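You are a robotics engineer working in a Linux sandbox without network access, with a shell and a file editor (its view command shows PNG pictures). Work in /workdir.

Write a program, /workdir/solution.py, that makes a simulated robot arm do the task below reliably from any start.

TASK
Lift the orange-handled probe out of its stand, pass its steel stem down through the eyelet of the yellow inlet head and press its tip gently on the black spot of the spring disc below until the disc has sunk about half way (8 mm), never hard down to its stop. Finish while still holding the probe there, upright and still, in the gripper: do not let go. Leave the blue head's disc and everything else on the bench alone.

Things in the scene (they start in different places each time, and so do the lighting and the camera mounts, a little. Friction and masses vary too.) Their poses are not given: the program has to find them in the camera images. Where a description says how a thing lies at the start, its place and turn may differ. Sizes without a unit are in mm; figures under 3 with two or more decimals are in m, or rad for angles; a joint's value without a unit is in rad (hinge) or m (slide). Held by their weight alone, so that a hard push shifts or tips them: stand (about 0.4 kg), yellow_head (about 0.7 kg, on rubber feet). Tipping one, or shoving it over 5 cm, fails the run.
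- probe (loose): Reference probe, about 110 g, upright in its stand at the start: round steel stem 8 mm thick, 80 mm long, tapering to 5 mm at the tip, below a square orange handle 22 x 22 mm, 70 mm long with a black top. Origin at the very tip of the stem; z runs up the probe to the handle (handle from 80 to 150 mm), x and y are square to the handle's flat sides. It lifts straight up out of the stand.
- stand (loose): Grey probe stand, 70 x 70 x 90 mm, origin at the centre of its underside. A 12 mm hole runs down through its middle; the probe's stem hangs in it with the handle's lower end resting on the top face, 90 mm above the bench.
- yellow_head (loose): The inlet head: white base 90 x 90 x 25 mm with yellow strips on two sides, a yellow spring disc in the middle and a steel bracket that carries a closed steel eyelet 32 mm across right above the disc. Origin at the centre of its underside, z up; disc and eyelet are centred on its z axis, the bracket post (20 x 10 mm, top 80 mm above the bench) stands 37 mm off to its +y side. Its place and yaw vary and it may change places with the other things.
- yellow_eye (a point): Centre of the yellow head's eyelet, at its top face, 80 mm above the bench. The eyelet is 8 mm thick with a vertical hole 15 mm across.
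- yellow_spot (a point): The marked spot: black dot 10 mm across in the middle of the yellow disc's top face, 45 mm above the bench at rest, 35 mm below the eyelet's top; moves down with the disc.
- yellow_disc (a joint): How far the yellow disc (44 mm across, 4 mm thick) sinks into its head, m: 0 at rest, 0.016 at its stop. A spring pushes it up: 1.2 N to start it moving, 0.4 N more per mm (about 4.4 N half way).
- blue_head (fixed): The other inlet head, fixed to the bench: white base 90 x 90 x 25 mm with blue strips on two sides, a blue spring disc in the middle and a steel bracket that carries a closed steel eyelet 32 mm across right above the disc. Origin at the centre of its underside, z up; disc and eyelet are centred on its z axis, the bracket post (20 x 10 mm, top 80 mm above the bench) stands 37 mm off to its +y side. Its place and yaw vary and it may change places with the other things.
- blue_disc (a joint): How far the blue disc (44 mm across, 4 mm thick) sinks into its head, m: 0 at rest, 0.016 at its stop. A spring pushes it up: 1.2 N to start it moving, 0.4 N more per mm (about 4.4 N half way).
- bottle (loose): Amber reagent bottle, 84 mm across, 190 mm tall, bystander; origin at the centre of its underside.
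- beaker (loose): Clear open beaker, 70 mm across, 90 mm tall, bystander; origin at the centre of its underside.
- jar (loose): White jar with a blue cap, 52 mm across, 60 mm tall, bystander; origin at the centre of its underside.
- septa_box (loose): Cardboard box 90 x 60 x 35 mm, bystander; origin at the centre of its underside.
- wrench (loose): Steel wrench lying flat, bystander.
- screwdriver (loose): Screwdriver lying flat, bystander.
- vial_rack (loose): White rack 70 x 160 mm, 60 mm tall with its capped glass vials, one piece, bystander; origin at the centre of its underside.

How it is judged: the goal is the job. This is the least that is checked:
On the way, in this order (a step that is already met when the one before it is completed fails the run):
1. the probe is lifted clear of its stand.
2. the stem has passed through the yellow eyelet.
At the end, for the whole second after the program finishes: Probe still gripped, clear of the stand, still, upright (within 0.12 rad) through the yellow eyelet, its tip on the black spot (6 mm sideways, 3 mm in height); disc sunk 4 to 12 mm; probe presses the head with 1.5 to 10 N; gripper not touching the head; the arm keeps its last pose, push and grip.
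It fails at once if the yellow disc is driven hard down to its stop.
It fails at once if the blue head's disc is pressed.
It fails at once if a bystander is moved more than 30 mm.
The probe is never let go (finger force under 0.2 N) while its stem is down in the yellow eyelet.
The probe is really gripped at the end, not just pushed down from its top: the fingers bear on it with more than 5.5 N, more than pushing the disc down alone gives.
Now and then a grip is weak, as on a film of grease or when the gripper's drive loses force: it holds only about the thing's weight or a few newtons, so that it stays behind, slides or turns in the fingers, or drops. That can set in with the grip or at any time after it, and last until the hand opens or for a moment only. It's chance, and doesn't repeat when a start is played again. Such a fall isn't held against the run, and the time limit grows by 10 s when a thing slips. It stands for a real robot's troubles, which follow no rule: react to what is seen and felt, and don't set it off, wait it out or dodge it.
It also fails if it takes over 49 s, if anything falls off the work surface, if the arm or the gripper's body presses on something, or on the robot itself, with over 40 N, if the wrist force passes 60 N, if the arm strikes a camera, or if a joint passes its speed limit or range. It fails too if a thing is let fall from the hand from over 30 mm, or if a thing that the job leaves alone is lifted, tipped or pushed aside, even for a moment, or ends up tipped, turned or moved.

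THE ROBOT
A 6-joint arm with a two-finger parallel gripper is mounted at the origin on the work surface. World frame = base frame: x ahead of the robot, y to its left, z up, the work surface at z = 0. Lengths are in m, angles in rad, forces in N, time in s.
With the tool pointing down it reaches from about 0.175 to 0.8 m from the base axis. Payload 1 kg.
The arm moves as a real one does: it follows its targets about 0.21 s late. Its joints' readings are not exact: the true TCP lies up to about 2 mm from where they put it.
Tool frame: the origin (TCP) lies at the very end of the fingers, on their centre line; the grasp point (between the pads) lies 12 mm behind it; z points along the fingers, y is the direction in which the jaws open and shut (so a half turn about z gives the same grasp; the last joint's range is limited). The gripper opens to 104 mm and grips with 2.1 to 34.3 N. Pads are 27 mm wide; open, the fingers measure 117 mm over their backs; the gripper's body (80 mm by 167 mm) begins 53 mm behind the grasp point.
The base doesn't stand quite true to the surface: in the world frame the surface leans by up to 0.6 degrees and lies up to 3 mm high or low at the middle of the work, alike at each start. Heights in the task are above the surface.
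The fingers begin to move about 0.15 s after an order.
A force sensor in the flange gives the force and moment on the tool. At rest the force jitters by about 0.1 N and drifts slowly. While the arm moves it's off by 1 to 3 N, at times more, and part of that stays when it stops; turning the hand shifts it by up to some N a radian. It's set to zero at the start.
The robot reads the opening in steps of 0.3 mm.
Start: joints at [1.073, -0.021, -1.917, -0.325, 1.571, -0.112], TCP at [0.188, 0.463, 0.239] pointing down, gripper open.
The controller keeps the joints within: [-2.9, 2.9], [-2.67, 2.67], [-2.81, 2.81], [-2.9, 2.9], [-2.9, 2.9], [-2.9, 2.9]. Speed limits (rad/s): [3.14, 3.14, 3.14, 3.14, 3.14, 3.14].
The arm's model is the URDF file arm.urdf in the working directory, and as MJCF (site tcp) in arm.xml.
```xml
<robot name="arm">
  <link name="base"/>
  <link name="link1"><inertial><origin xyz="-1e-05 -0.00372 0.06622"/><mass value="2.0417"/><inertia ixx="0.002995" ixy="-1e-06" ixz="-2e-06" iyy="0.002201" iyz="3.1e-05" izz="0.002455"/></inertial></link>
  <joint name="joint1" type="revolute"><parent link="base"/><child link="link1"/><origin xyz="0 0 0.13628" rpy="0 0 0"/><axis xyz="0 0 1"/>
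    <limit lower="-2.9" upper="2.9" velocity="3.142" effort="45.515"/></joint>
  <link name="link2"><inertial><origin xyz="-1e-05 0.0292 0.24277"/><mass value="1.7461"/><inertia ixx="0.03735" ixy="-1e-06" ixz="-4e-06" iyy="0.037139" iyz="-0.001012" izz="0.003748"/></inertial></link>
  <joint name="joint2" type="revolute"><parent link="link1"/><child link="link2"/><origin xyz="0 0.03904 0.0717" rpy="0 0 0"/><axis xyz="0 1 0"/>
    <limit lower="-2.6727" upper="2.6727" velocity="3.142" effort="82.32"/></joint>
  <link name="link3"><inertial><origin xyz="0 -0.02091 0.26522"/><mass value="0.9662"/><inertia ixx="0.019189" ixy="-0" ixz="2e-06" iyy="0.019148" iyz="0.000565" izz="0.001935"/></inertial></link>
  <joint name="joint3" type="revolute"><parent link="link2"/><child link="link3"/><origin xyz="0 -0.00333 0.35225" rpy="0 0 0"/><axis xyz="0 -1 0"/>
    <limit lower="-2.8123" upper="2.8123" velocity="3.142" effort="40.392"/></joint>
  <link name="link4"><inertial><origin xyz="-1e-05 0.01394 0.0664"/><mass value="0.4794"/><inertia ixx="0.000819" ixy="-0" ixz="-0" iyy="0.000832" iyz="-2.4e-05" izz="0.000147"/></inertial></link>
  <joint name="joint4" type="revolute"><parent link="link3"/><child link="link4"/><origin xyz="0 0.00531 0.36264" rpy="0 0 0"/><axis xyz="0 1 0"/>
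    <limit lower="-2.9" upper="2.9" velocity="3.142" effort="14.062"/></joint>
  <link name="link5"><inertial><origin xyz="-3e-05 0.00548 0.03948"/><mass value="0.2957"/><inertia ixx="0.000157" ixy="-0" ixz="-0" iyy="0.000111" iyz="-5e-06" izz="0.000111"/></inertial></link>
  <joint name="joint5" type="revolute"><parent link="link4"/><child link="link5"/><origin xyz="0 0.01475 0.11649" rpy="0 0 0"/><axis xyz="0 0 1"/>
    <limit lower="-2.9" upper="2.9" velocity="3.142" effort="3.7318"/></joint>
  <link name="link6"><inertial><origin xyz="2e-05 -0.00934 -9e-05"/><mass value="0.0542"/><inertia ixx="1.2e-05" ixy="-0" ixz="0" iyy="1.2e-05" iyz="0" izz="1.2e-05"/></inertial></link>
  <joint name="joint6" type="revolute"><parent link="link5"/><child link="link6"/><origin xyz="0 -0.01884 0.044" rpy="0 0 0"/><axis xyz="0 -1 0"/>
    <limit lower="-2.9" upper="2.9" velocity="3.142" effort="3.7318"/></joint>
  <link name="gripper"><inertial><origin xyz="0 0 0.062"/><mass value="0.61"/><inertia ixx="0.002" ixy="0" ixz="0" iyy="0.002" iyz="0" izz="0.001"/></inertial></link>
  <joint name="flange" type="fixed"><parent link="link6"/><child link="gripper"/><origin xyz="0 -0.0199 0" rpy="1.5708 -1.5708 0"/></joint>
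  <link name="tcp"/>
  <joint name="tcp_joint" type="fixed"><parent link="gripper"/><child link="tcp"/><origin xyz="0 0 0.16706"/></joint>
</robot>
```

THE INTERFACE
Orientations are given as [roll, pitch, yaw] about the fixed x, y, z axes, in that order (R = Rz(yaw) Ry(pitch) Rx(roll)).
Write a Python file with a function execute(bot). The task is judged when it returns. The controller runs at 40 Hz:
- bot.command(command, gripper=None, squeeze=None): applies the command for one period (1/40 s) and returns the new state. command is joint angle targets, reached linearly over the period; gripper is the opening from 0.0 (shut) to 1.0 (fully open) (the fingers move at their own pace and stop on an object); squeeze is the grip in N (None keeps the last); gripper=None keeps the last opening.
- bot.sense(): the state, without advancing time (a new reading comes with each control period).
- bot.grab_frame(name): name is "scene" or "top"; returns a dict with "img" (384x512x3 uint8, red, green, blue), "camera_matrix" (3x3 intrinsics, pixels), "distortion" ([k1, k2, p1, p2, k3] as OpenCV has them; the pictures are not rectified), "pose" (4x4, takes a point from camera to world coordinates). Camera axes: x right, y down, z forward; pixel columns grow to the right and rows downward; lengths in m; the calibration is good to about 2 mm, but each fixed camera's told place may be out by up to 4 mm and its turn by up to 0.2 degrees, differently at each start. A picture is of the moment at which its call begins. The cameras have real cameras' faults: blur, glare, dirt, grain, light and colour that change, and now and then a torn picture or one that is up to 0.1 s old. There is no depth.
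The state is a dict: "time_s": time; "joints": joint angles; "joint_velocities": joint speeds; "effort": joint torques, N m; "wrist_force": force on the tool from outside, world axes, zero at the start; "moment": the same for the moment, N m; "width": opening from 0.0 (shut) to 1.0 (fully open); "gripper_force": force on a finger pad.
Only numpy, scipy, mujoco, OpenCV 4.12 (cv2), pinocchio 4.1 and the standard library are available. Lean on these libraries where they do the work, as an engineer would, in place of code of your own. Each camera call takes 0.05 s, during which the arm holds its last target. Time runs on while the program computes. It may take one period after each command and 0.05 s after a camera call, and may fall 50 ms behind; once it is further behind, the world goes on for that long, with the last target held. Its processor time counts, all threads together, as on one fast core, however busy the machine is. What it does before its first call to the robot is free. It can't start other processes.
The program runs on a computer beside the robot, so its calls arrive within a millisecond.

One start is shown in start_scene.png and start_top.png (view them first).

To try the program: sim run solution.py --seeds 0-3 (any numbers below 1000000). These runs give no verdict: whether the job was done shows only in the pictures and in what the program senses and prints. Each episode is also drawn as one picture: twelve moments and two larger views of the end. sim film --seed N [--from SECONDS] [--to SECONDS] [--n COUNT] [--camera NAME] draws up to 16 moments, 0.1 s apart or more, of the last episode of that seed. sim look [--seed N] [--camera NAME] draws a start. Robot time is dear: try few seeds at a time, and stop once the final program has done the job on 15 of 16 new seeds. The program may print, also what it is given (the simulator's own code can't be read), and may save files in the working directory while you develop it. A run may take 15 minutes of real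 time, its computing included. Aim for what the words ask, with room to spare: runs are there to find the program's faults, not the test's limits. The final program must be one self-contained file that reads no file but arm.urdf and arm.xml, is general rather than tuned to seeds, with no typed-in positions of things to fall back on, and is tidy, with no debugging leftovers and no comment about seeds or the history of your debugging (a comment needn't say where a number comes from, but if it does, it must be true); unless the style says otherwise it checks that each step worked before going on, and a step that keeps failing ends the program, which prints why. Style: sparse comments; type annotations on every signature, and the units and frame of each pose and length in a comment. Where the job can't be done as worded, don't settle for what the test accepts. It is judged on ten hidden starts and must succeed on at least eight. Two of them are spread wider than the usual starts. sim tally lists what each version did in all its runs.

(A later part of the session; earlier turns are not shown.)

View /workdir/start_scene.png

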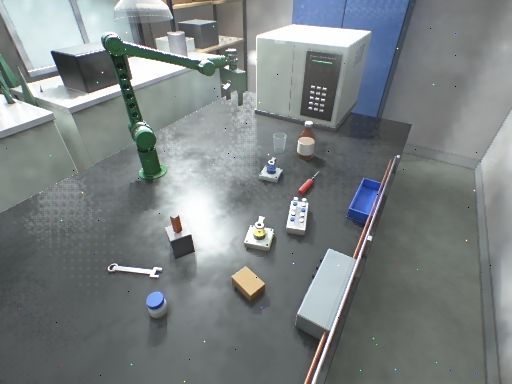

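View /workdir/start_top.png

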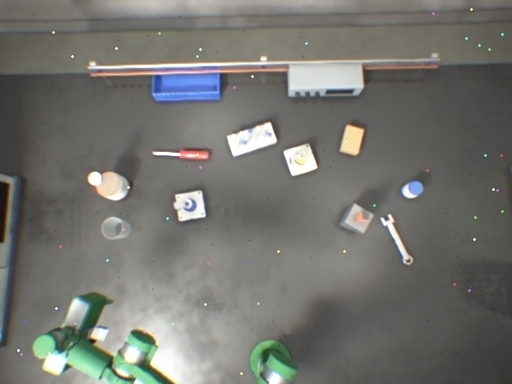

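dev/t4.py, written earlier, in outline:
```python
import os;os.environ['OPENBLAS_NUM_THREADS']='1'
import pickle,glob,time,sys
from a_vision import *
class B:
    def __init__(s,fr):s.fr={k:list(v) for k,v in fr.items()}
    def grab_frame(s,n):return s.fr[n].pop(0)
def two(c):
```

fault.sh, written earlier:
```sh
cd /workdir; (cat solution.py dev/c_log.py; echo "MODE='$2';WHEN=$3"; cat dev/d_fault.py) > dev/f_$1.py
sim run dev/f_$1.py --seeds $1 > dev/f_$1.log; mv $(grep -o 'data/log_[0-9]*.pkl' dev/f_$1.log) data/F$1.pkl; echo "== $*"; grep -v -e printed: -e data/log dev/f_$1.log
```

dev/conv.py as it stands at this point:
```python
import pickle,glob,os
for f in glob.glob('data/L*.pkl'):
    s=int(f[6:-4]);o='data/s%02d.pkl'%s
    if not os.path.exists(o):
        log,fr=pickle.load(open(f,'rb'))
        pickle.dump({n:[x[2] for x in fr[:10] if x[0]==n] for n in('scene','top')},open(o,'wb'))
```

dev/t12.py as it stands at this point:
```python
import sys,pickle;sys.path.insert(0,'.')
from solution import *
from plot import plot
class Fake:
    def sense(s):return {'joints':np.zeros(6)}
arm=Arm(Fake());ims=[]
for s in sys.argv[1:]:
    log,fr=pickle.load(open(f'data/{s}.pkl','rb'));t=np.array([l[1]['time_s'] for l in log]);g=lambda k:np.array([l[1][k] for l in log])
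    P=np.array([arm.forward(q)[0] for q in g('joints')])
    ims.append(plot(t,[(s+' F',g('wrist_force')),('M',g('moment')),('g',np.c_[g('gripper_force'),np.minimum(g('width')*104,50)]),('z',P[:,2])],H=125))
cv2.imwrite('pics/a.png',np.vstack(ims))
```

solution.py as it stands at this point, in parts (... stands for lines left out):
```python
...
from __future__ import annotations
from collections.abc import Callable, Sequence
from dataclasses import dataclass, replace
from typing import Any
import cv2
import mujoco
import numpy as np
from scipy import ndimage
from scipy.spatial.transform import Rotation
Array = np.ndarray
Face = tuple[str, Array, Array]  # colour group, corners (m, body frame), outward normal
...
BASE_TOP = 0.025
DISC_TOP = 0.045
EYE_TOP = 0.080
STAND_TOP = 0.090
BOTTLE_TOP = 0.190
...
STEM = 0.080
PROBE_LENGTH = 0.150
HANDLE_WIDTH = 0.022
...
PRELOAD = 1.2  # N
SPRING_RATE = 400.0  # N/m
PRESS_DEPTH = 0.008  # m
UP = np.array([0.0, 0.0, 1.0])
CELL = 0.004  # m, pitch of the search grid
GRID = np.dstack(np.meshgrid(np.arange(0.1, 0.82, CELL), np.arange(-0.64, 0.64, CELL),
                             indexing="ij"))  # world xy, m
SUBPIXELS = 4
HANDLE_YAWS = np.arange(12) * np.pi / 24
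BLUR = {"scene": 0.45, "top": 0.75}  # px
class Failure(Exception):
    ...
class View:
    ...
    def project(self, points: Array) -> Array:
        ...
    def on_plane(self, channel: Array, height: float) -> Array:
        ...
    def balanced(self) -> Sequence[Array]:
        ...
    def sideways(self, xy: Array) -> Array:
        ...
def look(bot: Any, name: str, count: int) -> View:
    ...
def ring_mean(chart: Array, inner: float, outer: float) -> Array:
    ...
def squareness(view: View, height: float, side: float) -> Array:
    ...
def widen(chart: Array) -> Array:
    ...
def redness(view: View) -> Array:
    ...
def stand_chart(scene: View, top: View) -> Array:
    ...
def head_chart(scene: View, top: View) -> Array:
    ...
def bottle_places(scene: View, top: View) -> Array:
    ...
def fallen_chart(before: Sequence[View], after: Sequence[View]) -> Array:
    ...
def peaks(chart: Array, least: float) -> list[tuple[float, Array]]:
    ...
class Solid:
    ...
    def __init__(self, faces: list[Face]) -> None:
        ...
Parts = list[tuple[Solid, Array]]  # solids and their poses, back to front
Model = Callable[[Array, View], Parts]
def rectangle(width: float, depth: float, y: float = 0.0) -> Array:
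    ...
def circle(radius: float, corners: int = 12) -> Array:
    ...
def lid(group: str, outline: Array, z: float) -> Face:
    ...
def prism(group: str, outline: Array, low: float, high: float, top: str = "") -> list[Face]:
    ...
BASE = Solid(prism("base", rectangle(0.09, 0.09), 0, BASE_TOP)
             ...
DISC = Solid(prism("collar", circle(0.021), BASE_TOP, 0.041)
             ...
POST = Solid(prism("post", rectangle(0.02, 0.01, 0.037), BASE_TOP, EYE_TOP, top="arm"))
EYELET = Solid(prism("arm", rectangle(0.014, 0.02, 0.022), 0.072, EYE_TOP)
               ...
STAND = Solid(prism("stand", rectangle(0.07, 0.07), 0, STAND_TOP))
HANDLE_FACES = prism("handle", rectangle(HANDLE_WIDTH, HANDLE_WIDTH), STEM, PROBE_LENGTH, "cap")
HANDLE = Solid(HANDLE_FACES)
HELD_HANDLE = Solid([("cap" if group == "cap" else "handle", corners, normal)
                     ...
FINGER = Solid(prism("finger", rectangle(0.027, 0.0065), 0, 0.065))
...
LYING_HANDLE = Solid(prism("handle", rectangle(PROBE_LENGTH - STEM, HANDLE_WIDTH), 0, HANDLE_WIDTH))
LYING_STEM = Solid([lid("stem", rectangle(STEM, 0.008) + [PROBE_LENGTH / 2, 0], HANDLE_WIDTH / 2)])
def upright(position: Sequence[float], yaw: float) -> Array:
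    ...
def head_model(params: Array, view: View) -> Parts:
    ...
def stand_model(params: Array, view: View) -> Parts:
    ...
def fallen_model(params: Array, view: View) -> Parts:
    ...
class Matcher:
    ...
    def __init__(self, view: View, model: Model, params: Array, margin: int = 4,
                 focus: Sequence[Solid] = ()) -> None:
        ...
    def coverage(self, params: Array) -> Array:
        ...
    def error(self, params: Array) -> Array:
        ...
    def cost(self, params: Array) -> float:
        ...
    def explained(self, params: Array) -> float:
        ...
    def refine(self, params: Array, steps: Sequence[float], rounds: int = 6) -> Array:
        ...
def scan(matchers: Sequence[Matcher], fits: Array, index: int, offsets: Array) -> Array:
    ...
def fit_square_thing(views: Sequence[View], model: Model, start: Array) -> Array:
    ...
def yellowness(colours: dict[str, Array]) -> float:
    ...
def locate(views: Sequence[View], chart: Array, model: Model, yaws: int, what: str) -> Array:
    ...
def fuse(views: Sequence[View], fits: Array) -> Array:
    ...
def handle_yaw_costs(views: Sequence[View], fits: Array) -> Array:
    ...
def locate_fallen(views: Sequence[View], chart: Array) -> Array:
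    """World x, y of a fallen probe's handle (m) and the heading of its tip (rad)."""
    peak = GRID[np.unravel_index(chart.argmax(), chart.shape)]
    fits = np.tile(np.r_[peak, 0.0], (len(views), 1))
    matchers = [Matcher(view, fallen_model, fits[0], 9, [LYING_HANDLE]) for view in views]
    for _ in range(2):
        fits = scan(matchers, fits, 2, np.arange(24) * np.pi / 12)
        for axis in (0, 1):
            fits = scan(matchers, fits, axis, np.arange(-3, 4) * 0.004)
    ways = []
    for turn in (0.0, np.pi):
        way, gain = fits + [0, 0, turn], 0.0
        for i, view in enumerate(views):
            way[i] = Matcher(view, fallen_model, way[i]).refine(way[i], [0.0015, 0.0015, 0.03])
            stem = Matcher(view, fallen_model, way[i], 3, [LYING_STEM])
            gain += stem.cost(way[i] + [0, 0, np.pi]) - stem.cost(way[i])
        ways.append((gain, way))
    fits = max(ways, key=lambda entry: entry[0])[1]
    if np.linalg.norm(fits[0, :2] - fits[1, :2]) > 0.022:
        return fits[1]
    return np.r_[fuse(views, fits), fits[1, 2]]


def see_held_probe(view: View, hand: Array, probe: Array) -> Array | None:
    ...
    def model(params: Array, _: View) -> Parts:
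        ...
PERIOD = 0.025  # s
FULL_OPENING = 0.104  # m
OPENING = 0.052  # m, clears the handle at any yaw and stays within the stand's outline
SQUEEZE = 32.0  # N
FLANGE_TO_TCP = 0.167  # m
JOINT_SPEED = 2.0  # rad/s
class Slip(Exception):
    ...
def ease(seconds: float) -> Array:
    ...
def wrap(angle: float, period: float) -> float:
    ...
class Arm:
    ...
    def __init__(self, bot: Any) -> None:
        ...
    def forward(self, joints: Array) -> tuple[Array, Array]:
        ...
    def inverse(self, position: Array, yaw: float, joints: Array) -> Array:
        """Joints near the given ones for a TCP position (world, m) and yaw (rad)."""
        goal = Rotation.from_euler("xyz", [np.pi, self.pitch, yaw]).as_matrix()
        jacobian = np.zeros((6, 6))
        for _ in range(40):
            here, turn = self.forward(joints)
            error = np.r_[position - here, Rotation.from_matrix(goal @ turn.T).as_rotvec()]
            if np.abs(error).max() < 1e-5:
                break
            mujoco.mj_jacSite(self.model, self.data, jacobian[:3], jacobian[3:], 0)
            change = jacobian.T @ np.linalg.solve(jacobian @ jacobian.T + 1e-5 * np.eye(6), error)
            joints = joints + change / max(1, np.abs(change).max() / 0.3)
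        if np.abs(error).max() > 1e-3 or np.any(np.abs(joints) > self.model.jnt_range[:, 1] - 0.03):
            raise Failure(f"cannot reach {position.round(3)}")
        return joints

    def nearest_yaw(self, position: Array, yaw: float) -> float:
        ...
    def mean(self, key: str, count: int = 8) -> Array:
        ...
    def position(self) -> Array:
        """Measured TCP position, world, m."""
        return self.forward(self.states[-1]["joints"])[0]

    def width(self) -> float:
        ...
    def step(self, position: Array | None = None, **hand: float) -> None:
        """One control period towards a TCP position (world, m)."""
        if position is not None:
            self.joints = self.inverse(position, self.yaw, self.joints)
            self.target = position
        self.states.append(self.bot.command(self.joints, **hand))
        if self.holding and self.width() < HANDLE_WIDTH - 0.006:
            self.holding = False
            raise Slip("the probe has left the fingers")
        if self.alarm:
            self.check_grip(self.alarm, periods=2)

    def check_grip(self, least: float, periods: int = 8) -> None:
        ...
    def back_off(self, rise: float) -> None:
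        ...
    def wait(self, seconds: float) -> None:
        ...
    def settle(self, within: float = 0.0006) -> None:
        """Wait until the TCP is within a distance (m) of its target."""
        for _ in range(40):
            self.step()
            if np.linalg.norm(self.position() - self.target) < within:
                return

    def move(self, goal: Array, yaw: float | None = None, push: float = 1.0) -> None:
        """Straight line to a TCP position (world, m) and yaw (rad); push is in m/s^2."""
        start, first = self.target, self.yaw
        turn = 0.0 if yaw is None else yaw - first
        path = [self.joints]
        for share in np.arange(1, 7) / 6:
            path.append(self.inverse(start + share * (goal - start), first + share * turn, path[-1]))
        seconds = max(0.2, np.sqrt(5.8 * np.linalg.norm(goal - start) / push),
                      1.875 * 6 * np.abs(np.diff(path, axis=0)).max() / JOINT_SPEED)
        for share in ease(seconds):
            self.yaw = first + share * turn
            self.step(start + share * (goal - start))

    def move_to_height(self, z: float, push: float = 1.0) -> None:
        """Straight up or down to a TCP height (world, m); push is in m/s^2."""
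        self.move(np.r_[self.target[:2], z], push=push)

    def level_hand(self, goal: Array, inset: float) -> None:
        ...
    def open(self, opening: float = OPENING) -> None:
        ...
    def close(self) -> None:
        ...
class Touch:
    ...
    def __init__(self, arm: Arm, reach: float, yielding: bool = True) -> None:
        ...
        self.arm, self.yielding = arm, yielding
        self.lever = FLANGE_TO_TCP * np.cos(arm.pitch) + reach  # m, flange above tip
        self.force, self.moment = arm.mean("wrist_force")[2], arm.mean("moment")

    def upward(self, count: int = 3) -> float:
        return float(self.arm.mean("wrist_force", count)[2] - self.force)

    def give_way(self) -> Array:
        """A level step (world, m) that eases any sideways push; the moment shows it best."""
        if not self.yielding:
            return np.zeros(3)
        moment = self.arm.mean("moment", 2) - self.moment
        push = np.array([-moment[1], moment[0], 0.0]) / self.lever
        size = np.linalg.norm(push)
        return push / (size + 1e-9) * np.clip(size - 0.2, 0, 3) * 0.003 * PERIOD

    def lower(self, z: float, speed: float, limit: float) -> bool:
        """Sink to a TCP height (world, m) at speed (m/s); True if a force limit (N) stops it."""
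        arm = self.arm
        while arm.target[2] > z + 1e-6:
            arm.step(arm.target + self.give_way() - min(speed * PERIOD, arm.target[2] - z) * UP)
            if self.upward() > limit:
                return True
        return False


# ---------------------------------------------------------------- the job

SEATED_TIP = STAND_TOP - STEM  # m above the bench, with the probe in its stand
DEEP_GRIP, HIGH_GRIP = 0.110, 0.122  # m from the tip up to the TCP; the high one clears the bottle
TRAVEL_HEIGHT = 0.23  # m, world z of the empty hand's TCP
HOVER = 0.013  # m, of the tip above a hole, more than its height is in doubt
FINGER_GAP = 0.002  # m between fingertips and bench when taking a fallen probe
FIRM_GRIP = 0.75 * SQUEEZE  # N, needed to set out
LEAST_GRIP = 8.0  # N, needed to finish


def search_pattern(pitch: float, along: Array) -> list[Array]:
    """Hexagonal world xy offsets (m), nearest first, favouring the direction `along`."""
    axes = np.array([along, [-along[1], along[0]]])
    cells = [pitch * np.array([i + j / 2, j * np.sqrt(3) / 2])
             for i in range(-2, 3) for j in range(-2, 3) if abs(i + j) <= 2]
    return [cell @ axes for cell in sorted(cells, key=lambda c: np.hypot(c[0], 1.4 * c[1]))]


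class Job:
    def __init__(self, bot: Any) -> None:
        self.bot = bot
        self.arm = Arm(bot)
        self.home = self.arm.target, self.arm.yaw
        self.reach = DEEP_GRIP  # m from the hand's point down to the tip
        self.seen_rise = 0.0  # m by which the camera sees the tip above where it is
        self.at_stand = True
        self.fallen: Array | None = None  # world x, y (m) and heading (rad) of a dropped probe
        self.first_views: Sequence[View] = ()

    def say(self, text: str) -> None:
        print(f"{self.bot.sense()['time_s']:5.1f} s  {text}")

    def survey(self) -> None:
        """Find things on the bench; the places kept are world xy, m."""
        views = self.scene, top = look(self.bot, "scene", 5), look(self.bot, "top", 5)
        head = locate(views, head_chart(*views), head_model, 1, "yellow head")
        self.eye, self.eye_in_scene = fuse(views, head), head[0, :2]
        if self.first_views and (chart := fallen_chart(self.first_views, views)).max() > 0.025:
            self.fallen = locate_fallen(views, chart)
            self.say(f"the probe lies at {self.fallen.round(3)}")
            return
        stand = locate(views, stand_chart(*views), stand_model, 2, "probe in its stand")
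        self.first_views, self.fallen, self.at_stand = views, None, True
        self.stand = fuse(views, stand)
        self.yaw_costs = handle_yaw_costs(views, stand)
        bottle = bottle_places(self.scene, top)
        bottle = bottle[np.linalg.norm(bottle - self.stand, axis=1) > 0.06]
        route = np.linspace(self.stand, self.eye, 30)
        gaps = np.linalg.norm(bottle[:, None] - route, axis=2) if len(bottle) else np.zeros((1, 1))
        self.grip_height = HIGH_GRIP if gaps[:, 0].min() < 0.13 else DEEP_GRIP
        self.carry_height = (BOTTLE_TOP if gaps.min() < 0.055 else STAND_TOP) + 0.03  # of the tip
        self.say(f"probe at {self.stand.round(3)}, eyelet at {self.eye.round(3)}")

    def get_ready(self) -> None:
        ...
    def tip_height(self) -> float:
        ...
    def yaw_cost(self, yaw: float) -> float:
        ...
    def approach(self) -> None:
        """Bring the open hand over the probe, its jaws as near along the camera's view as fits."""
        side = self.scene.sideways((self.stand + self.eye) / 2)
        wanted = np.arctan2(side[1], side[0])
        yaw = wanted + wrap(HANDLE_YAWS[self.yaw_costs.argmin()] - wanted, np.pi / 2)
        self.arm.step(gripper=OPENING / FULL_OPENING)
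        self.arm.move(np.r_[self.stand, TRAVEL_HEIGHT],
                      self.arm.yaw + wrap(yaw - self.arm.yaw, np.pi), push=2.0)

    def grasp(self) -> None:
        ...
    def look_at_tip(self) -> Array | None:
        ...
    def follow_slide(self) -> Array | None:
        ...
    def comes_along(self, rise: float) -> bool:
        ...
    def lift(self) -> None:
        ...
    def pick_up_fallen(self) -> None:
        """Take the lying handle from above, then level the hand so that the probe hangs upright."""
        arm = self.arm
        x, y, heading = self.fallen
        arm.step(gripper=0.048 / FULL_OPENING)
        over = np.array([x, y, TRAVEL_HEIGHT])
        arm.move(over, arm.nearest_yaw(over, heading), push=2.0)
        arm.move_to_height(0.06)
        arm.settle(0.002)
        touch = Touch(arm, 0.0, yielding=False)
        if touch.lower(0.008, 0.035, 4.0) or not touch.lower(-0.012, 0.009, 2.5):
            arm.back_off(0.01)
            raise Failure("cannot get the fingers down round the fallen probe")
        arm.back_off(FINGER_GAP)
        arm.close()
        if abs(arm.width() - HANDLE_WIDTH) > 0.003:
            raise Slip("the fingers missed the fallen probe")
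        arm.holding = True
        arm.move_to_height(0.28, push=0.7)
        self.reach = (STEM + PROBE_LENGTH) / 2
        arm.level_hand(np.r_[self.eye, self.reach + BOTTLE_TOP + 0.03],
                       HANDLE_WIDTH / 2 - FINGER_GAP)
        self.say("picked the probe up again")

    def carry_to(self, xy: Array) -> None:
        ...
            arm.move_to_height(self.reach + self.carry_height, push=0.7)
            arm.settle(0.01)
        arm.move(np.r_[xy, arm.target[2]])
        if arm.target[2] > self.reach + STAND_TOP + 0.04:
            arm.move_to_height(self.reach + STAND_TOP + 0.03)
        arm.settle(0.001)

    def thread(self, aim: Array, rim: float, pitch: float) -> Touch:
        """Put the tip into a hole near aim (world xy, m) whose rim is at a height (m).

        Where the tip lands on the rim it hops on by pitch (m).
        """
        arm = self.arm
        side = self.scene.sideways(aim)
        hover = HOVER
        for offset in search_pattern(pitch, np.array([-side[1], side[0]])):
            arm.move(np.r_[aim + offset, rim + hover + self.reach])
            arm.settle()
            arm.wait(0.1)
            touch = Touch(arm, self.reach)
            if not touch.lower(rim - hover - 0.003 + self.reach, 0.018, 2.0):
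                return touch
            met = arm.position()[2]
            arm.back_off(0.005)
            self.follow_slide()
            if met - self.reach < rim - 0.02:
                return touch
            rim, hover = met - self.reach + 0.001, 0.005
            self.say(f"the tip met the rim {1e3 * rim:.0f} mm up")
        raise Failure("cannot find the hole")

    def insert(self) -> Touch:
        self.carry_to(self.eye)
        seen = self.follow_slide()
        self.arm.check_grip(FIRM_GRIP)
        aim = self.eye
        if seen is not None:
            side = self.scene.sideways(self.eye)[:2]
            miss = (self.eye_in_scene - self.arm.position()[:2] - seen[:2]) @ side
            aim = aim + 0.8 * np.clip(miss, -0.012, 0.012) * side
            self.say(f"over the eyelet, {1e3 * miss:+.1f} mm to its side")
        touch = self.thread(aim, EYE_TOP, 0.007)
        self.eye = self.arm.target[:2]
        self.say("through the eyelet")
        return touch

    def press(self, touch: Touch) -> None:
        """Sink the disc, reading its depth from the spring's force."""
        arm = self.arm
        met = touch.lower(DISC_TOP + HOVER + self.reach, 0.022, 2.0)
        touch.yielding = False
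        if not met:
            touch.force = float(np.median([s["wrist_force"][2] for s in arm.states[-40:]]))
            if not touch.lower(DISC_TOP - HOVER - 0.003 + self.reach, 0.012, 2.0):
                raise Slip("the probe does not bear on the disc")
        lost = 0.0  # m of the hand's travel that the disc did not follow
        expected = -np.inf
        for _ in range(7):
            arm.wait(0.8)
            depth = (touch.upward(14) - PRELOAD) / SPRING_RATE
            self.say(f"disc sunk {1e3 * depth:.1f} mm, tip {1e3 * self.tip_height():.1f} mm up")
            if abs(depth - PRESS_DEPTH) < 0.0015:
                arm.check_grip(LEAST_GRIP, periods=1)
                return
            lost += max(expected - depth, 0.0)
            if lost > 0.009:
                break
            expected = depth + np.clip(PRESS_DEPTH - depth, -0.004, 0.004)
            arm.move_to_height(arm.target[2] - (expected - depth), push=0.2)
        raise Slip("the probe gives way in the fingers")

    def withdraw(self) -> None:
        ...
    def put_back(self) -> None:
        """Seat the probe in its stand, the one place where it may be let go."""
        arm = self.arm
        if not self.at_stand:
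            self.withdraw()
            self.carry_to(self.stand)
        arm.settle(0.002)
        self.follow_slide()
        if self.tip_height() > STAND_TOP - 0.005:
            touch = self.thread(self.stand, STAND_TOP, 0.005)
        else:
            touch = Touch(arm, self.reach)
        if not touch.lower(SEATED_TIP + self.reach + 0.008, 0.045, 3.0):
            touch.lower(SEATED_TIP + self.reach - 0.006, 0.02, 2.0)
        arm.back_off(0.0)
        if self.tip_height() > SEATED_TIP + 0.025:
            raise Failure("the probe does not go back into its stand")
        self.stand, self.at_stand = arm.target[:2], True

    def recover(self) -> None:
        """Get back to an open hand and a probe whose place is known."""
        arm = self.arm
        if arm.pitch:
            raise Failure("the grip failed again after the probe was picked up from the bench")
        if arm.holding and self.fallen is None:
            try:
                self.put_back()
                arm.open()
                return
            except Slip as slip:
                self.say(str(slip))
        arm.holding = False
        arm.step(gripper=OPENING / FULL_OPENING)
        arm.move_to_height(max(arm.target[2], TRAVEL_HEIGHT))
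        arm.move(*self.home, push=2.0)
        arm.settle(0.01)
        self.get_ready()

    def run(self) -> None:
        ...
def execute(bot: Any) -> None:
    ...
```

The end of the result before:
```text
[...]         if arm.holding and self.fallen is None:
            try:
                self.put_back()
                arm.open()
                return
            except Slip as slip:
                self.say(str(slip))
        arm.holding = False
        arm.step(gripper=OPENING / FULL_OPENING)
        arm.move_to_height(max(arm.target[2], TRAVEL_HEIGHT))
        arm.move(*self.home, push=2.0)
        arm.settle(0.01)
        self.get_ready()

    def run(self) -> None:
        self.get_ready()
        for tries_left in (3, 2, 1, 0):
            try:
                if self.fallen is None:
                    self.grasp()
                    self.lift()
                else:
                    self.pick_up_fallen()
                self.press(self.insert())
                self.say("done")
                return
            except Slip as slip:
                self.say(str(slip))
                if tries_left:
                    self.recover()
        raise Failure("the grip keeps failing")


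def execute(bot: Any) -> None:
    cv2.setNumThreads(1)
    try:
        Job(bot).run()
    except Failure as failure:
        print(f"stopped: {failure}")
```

```bash
cd /workdir; cat > dev/t13.py <<'E'
import sys,pickle,glob;sys.path.insert(0,'.')
from solution import *
class Fake:
    def sense(s):return {'joints':np.zeros(6)}
arm=Arm(Fake());o=[]
for f in sorted(glob.glob('data/L*.pkl')):
    log,fr=pickle.load(open(f,'rb'))
    if not log:continue
    z=np.array([arm.forward(l[0])[0][2] for l in log]);F=np.array([l[1]['wrist_force'][2] for l in log])
    i=np.flatnonzero(np.abs(np.diff(z)+.018*.025)<2e-5);i=i[i>len(z)*.5];a=i[2];b=i[-1]-12
    base=F[a-10:a-2].mean();m=np.convolve(F[a:b],np.ones(3)/3,'valid')-base
    o.append((m.max().round(2),m.mean().round(2)))
print(np.array(o).T)
E
python3 dev/t13.py
python3 - <<'E'
def rep(a,b):
    global s
    assert s.count(a)==1,(s.count(a),a)
    s=s.replace(a,b)
s=open('dev/b_control.py').read()
rep('''    def give_way(self) -> Array:
        """A level step (world, m) that eases any sideways push; the moment shows it best."""
        if not self.yielding:
            return np.zeros(3)
        moment = self.arm.mean("moment", 2) - self.moment
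        push = np.array([-moment[1], moment[0], 0.0]) / self.lever
''','''    def sideways(self) -> Array:
        """Level force on the tip (world, N); the moment is far less noisy than the force."""
        moment = self.arm.mean("moment", 2) - self.moment
        return np.array([-moment[1], moment[0], 0.0]) / self.lever

    def give_way(self) -> Array:
        """A level step (world, m) that eases any sideways push."""
        if not self.yielding:
            return np.zeros(3)
        push = self.sideways()
''')
rep('''                return True
        return False
''','''                return True
        return False

    def finds_wall(self, toward: Array) -> bool:
        """Feel for the eyelet's wall in a world xy direction, and stand off from it if it is there."""
        arm, way = self.arm, np.r_[toward, 0.0] / np.linalg.norm(toward)
        for _ in range(60):
            arm.step(arm.target + 0.008 * PERIOD * way)
            if self.sideways() @ way < -0.7:
                arm.move(arm.target + ((arm.position() - arm.target) @ way - 0.003) * way)
                return True
        return False
''')
a=s.index("    def thread(");b=s.index("    def insert(")
s=s[:a]+'''    def thread(self, aim: Array, rim: float, pitch: float, narrow: bool = False) -> Touch:
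        """Put the tip into a hole near aim (world xy, m) whose rim is at a height (m).

        Where the tip lands on the rim it hops on by pitch (m). A hop may overshoot a narrow rim.
        """
        arm = self.arm
        side = self.scene.sideways(aim)
        hover = HOVER
        for offset in search_pattern(pitch, np.array([-side[1], side[0]])):
            arm.move(np.r_[aim + offset, rim + hover + self.reach])
            arm.settle()
            arm.wait(0.1)
            touch = Touch(arm, self.reach)
            if touch.lower(rim - 0.016 + self.reach, 0.018, CONTACT):
                met = arm.position()[2]
                arm.back_off(0.005)
                self.follow_slide()
                if met - self.reach < rim - 0.02:
                    return touch
                rim, hover = met - self.reach + 0.001, 0.005
                self.say(f"the tip met the rim {1e3 * rim:.0f} mm up")
            elif not (narrow and offset.any()) or touch.finds_wall(offset):
                return touch
            arm.move_to_height(rim + hover + self.reach)
            arm.settle(0.002)
        raise Failure("cannot find the hole")

'''+s[b:]
rep("self.thread(aim, EYE_TOP, 0.007)","self.thread(aim, EYE_TOP, 0.007, narrow=True)")
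rep("0.022, 2.0)","0.022, CONTACT)");rep("0.012, 2.0)","0.012, CONTACT)");rep("0.02, 2.0)","0.02, CONTACT)")
rep("FIRM_GRIP = 0.75","CONTACT = 2.2  # N at the tip, clear of the sensor's noise in slow motion\nFIRM_GRIP = 0.75")
rep('''        lost = 0.0  # m''','''        if self.tip_height() > DISC_TOP + HOVER:
            self.follow_slide()
            if self.tip_height() > EYE_TOP - HOVER:
                raise Slip("the probe is held up above the disc")
        lost = 0.0  # m''')
rep('''        side = self.scene.sideways((self.stand + self.eye) / 2)
        wanted = np.arctan2(side[1], side[0])
''','''        midway = (self.stand + self.eye) / 2
        side = self.scene.sideways(midway)
        wanted, bearing = np.arctan2(side[1], side[0]), np.arctan2(midway[1], midway[0])
''')
rep('''np.r_[self.stand, TRAVEL_HEIGHT],
                      self.arm.yaw + wrap(yaw - self.arm.yaw, np.pi), push=2.0)''','''np.r_[self.stand, TRAVEL_HEIGHT], bearing + wrap(yaw - bearing, np.pi), 2.0)''')
rep("arm.move_to_height(0.06)","arm.move_to_height(STAND_TOP + 0.01)")
rep("touch.lower(0.008, 0.035, 4.0)","touch.lower(0.008, 0.04, 4.0)")
rep('''        bottle = bottle[np.linalg.norm(bottle - self.stand, axis=1) > 0.06]
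''','''        for taken in (self.stand, self.eye):
            bottle = bottle[np.linalg.norm(bottle - taken, axis=1) > 0.06]
''')
rep('''        arm.holding = False
        arm.step(gripper=OPENING / FULL_OPENING)
''','''        if self.tip_height() < EYE_TOP and np.linalg.norm(arm.target[:2] - self.eye) < 0.02:
            raise Failure("the probe has slid out of the fingers inside the eyelet")
        arm.holding = False
        arm.step(gripper=OPENING / FULL_OPENING)
''')
rep('''class Job:
''','''class Job:
    scene: View
    eye: Array  # world xy, m
    eye_in_scene: Array  # world xy as the scene camera alone has it, m
    stand: Array  # world xy, m
    yaw_costs: Array  # one for each of HANDLE_YAWS
    grip_height: float  # m from the tip up to the TCP
    carry_height: float  # m from the bench up to the tip

''')
rep(" + 0.03  # of the tip"," + 0.03")
rep('"""Find things on the bench; the places kept are world xy, m."""','"""Find the head and the probe, and pick heights that clear the bottle."""')
rep('''        return float(self.arm.mean("wrist_force", count)''','''        """Vertical force on the tip (world, N), averaged over some periods."""
        return float(self.arm.mean("wrist_force", count)''')
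s=s.replace("for a TCP position (world, m) and yaw","for a point (world, m) and yaw").replace("Measured TCP position, world, m.","Where the hand's point is measured to be, world, m.").replace("towards a TCP position","towards a point").replace("until the TCP is within","until the hand is within").replace("line to a TCP position (world, m) and yaw (rad); push is in m/s^2.","line to a point (world, m) and yaw (rad); push caps acceleration, m/s^2.").replace("to a TCP height","to a height")
rep("            path.append(self.inverse(start + share * (goal - start), first + share * turn, path[-1]))","            point = start + share * (goal - start)\n            path.append(self.inverse(point, first + share * turn, path[-1]))")
rep("""in a world xy direction, and stand off from it if it is there.""","""in a world xy direction, and stand off from it if found.""")
open('dev/b_control.py','w').write(s)
s=open('dev/a_vision.py').read()
rep('''    if np.linalg.norm(fits[0, :2] - fits[1, :2]) > 0.022:
        return fits[1]
''','''    if Matcher(views[1], fallen_model, fits[1]).explained(fits[1]) < 0.3:
        raise Failure("the dropped probe is not lying flat in plain view")
    if np.linalg.norm(fits[0, :2] - fits[1, :2]) > 0.022:
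        return fits[1]
''')
open('dev/a_vision.py','w').write(s)
E
cat dev/a_vision.py dev/b_control.py > solution.py; awk 'length>100' solution.py
cat > dev/t14.py <<'E'
from t4 import *
for s in ('F20','F37'):
    log,fr=pickle.load(open(f'data/{s}.pkl','rb'));k=[i for i,x in enumerate(fr) if x[0]=='top'][5]-5
    mk=lambda fr:(lambda b:(look(b,'scene',5),look(b,'top',5)))(B({n:[x[2] for x in fr if x[0]==n] for n in('scene','top')}))
    A,C=mk(fr[:10]),mk(fr[k:k+10]);ch=fallen_chart(A,C);p=locate_fallen(C,ch)
    print(two(ch),p,[Matcher(v,fallen_model,Matcher(v,fallen_model,p).refine(p,[.0015,.0015,.03])).explained(Matcher(v,fallen_model,p).refine(p,[.0015,.0015,.03])) for v in C])
E
python3 dev/t14.py; bash dev/fault.sh 38 aim -0.011; bash dev/fault.sh 39 drop 2.9
```

```text
[[ 2.88  0.4   0.9   0.91  3.41  0.55  0.99  2.69  3.21  0.75  0.53  0.72
   0.92  0.44  0.94]
 [ 0.3  -0.29  0.41  0.21  0.65 -0.1   0.18  0.27  0.51  0.15  0.11  0.19
  -0.12  0.    0.33]]
(array([0.6  , 0.036]), array([0.184, 0.057], dtype=float32)) [0.598 0.04  3.902] [0.3877431898967467, 0.475693158657443]
(array([ 0.2  , -0.012]), array([0.123, 0.054], dtype=float32)) [ 0.194 -0.001  4.256] [0.48980798944793014, 0.6025096535613896]
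== 38 aim -0.011
seed 38: stopped at 11.02 s: the program stopped with an error, or used up its computing time (11.02 s, 0.84 s of it while the program computed)
  peaks (forces smoothed over 0.04 s; joint_speed as a share of its limit): {'wrist_N': 1.71, 'joint_speed': 0.59}
    Traceback (most recent call last):
      File "/workdir/dev/f_38.py", line 1052, in execute
        _execute(r)
        ~~~~~~~~^^^
      File "/workdir/dev/f_38.py", line 1035, in execute
        Job(bot).run()
        ~~~~~~~~~~~~^^
      File "/workdir/dev/f_38.py", line 1022, in run
        self.press(self.insert())
                   ~~~~~~~~~~~^^
      File "/workdir/dev/f_38.py", line 927, in insert
        touch = self.thread(aim, EYE_TOP, 0.007, narrow=True)
    TypeError: th() got an unexpected keyword argument 'narrow'
      1.3 s  probe at [ 0.434 -0.364], eyelet at [0.39  0.253]
      8.6 s  lifted
     11.0 s  the probe has slid -6 mm in the fingers
     11.0 s  over the eyelet, +0.9 mm to its side
seed 38 drawn, picture: /workdir/pics/film_56_38.png
1 run
== 39 drop 2.9
seed 39: ran (35.58 s, 1.97 s of it while the program computed)
  peaks (forces smoothed over 0.04 s; joint_speed as a share of its limit): {'wrist_N': 9.42, 'joint_speed': 0.62}
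      1.6 s  probe at [ 0.594 -0.022], eyelet at [ 0.439 -0.205]
      7.7 s  lifted
      9.2 s  the probe has left the fingers
     12.8 s  the probe lies at [ 0.335 -0.267  4.017]
     25.7 s  picked the probe up again
     27.2 s  over the eyelet, -4.3 mm to its side
     29.8 s  through the eyelet
     32.5 s  disc sunk 3.4 mm, tip 38.8 mm up
     33.6 s  disc sunk 8.5 mm, tip 34.8 mm up
     33.6 s  done
seed 39 drawn, picture: /workdir/pics/film_57_39.png
1 run
```

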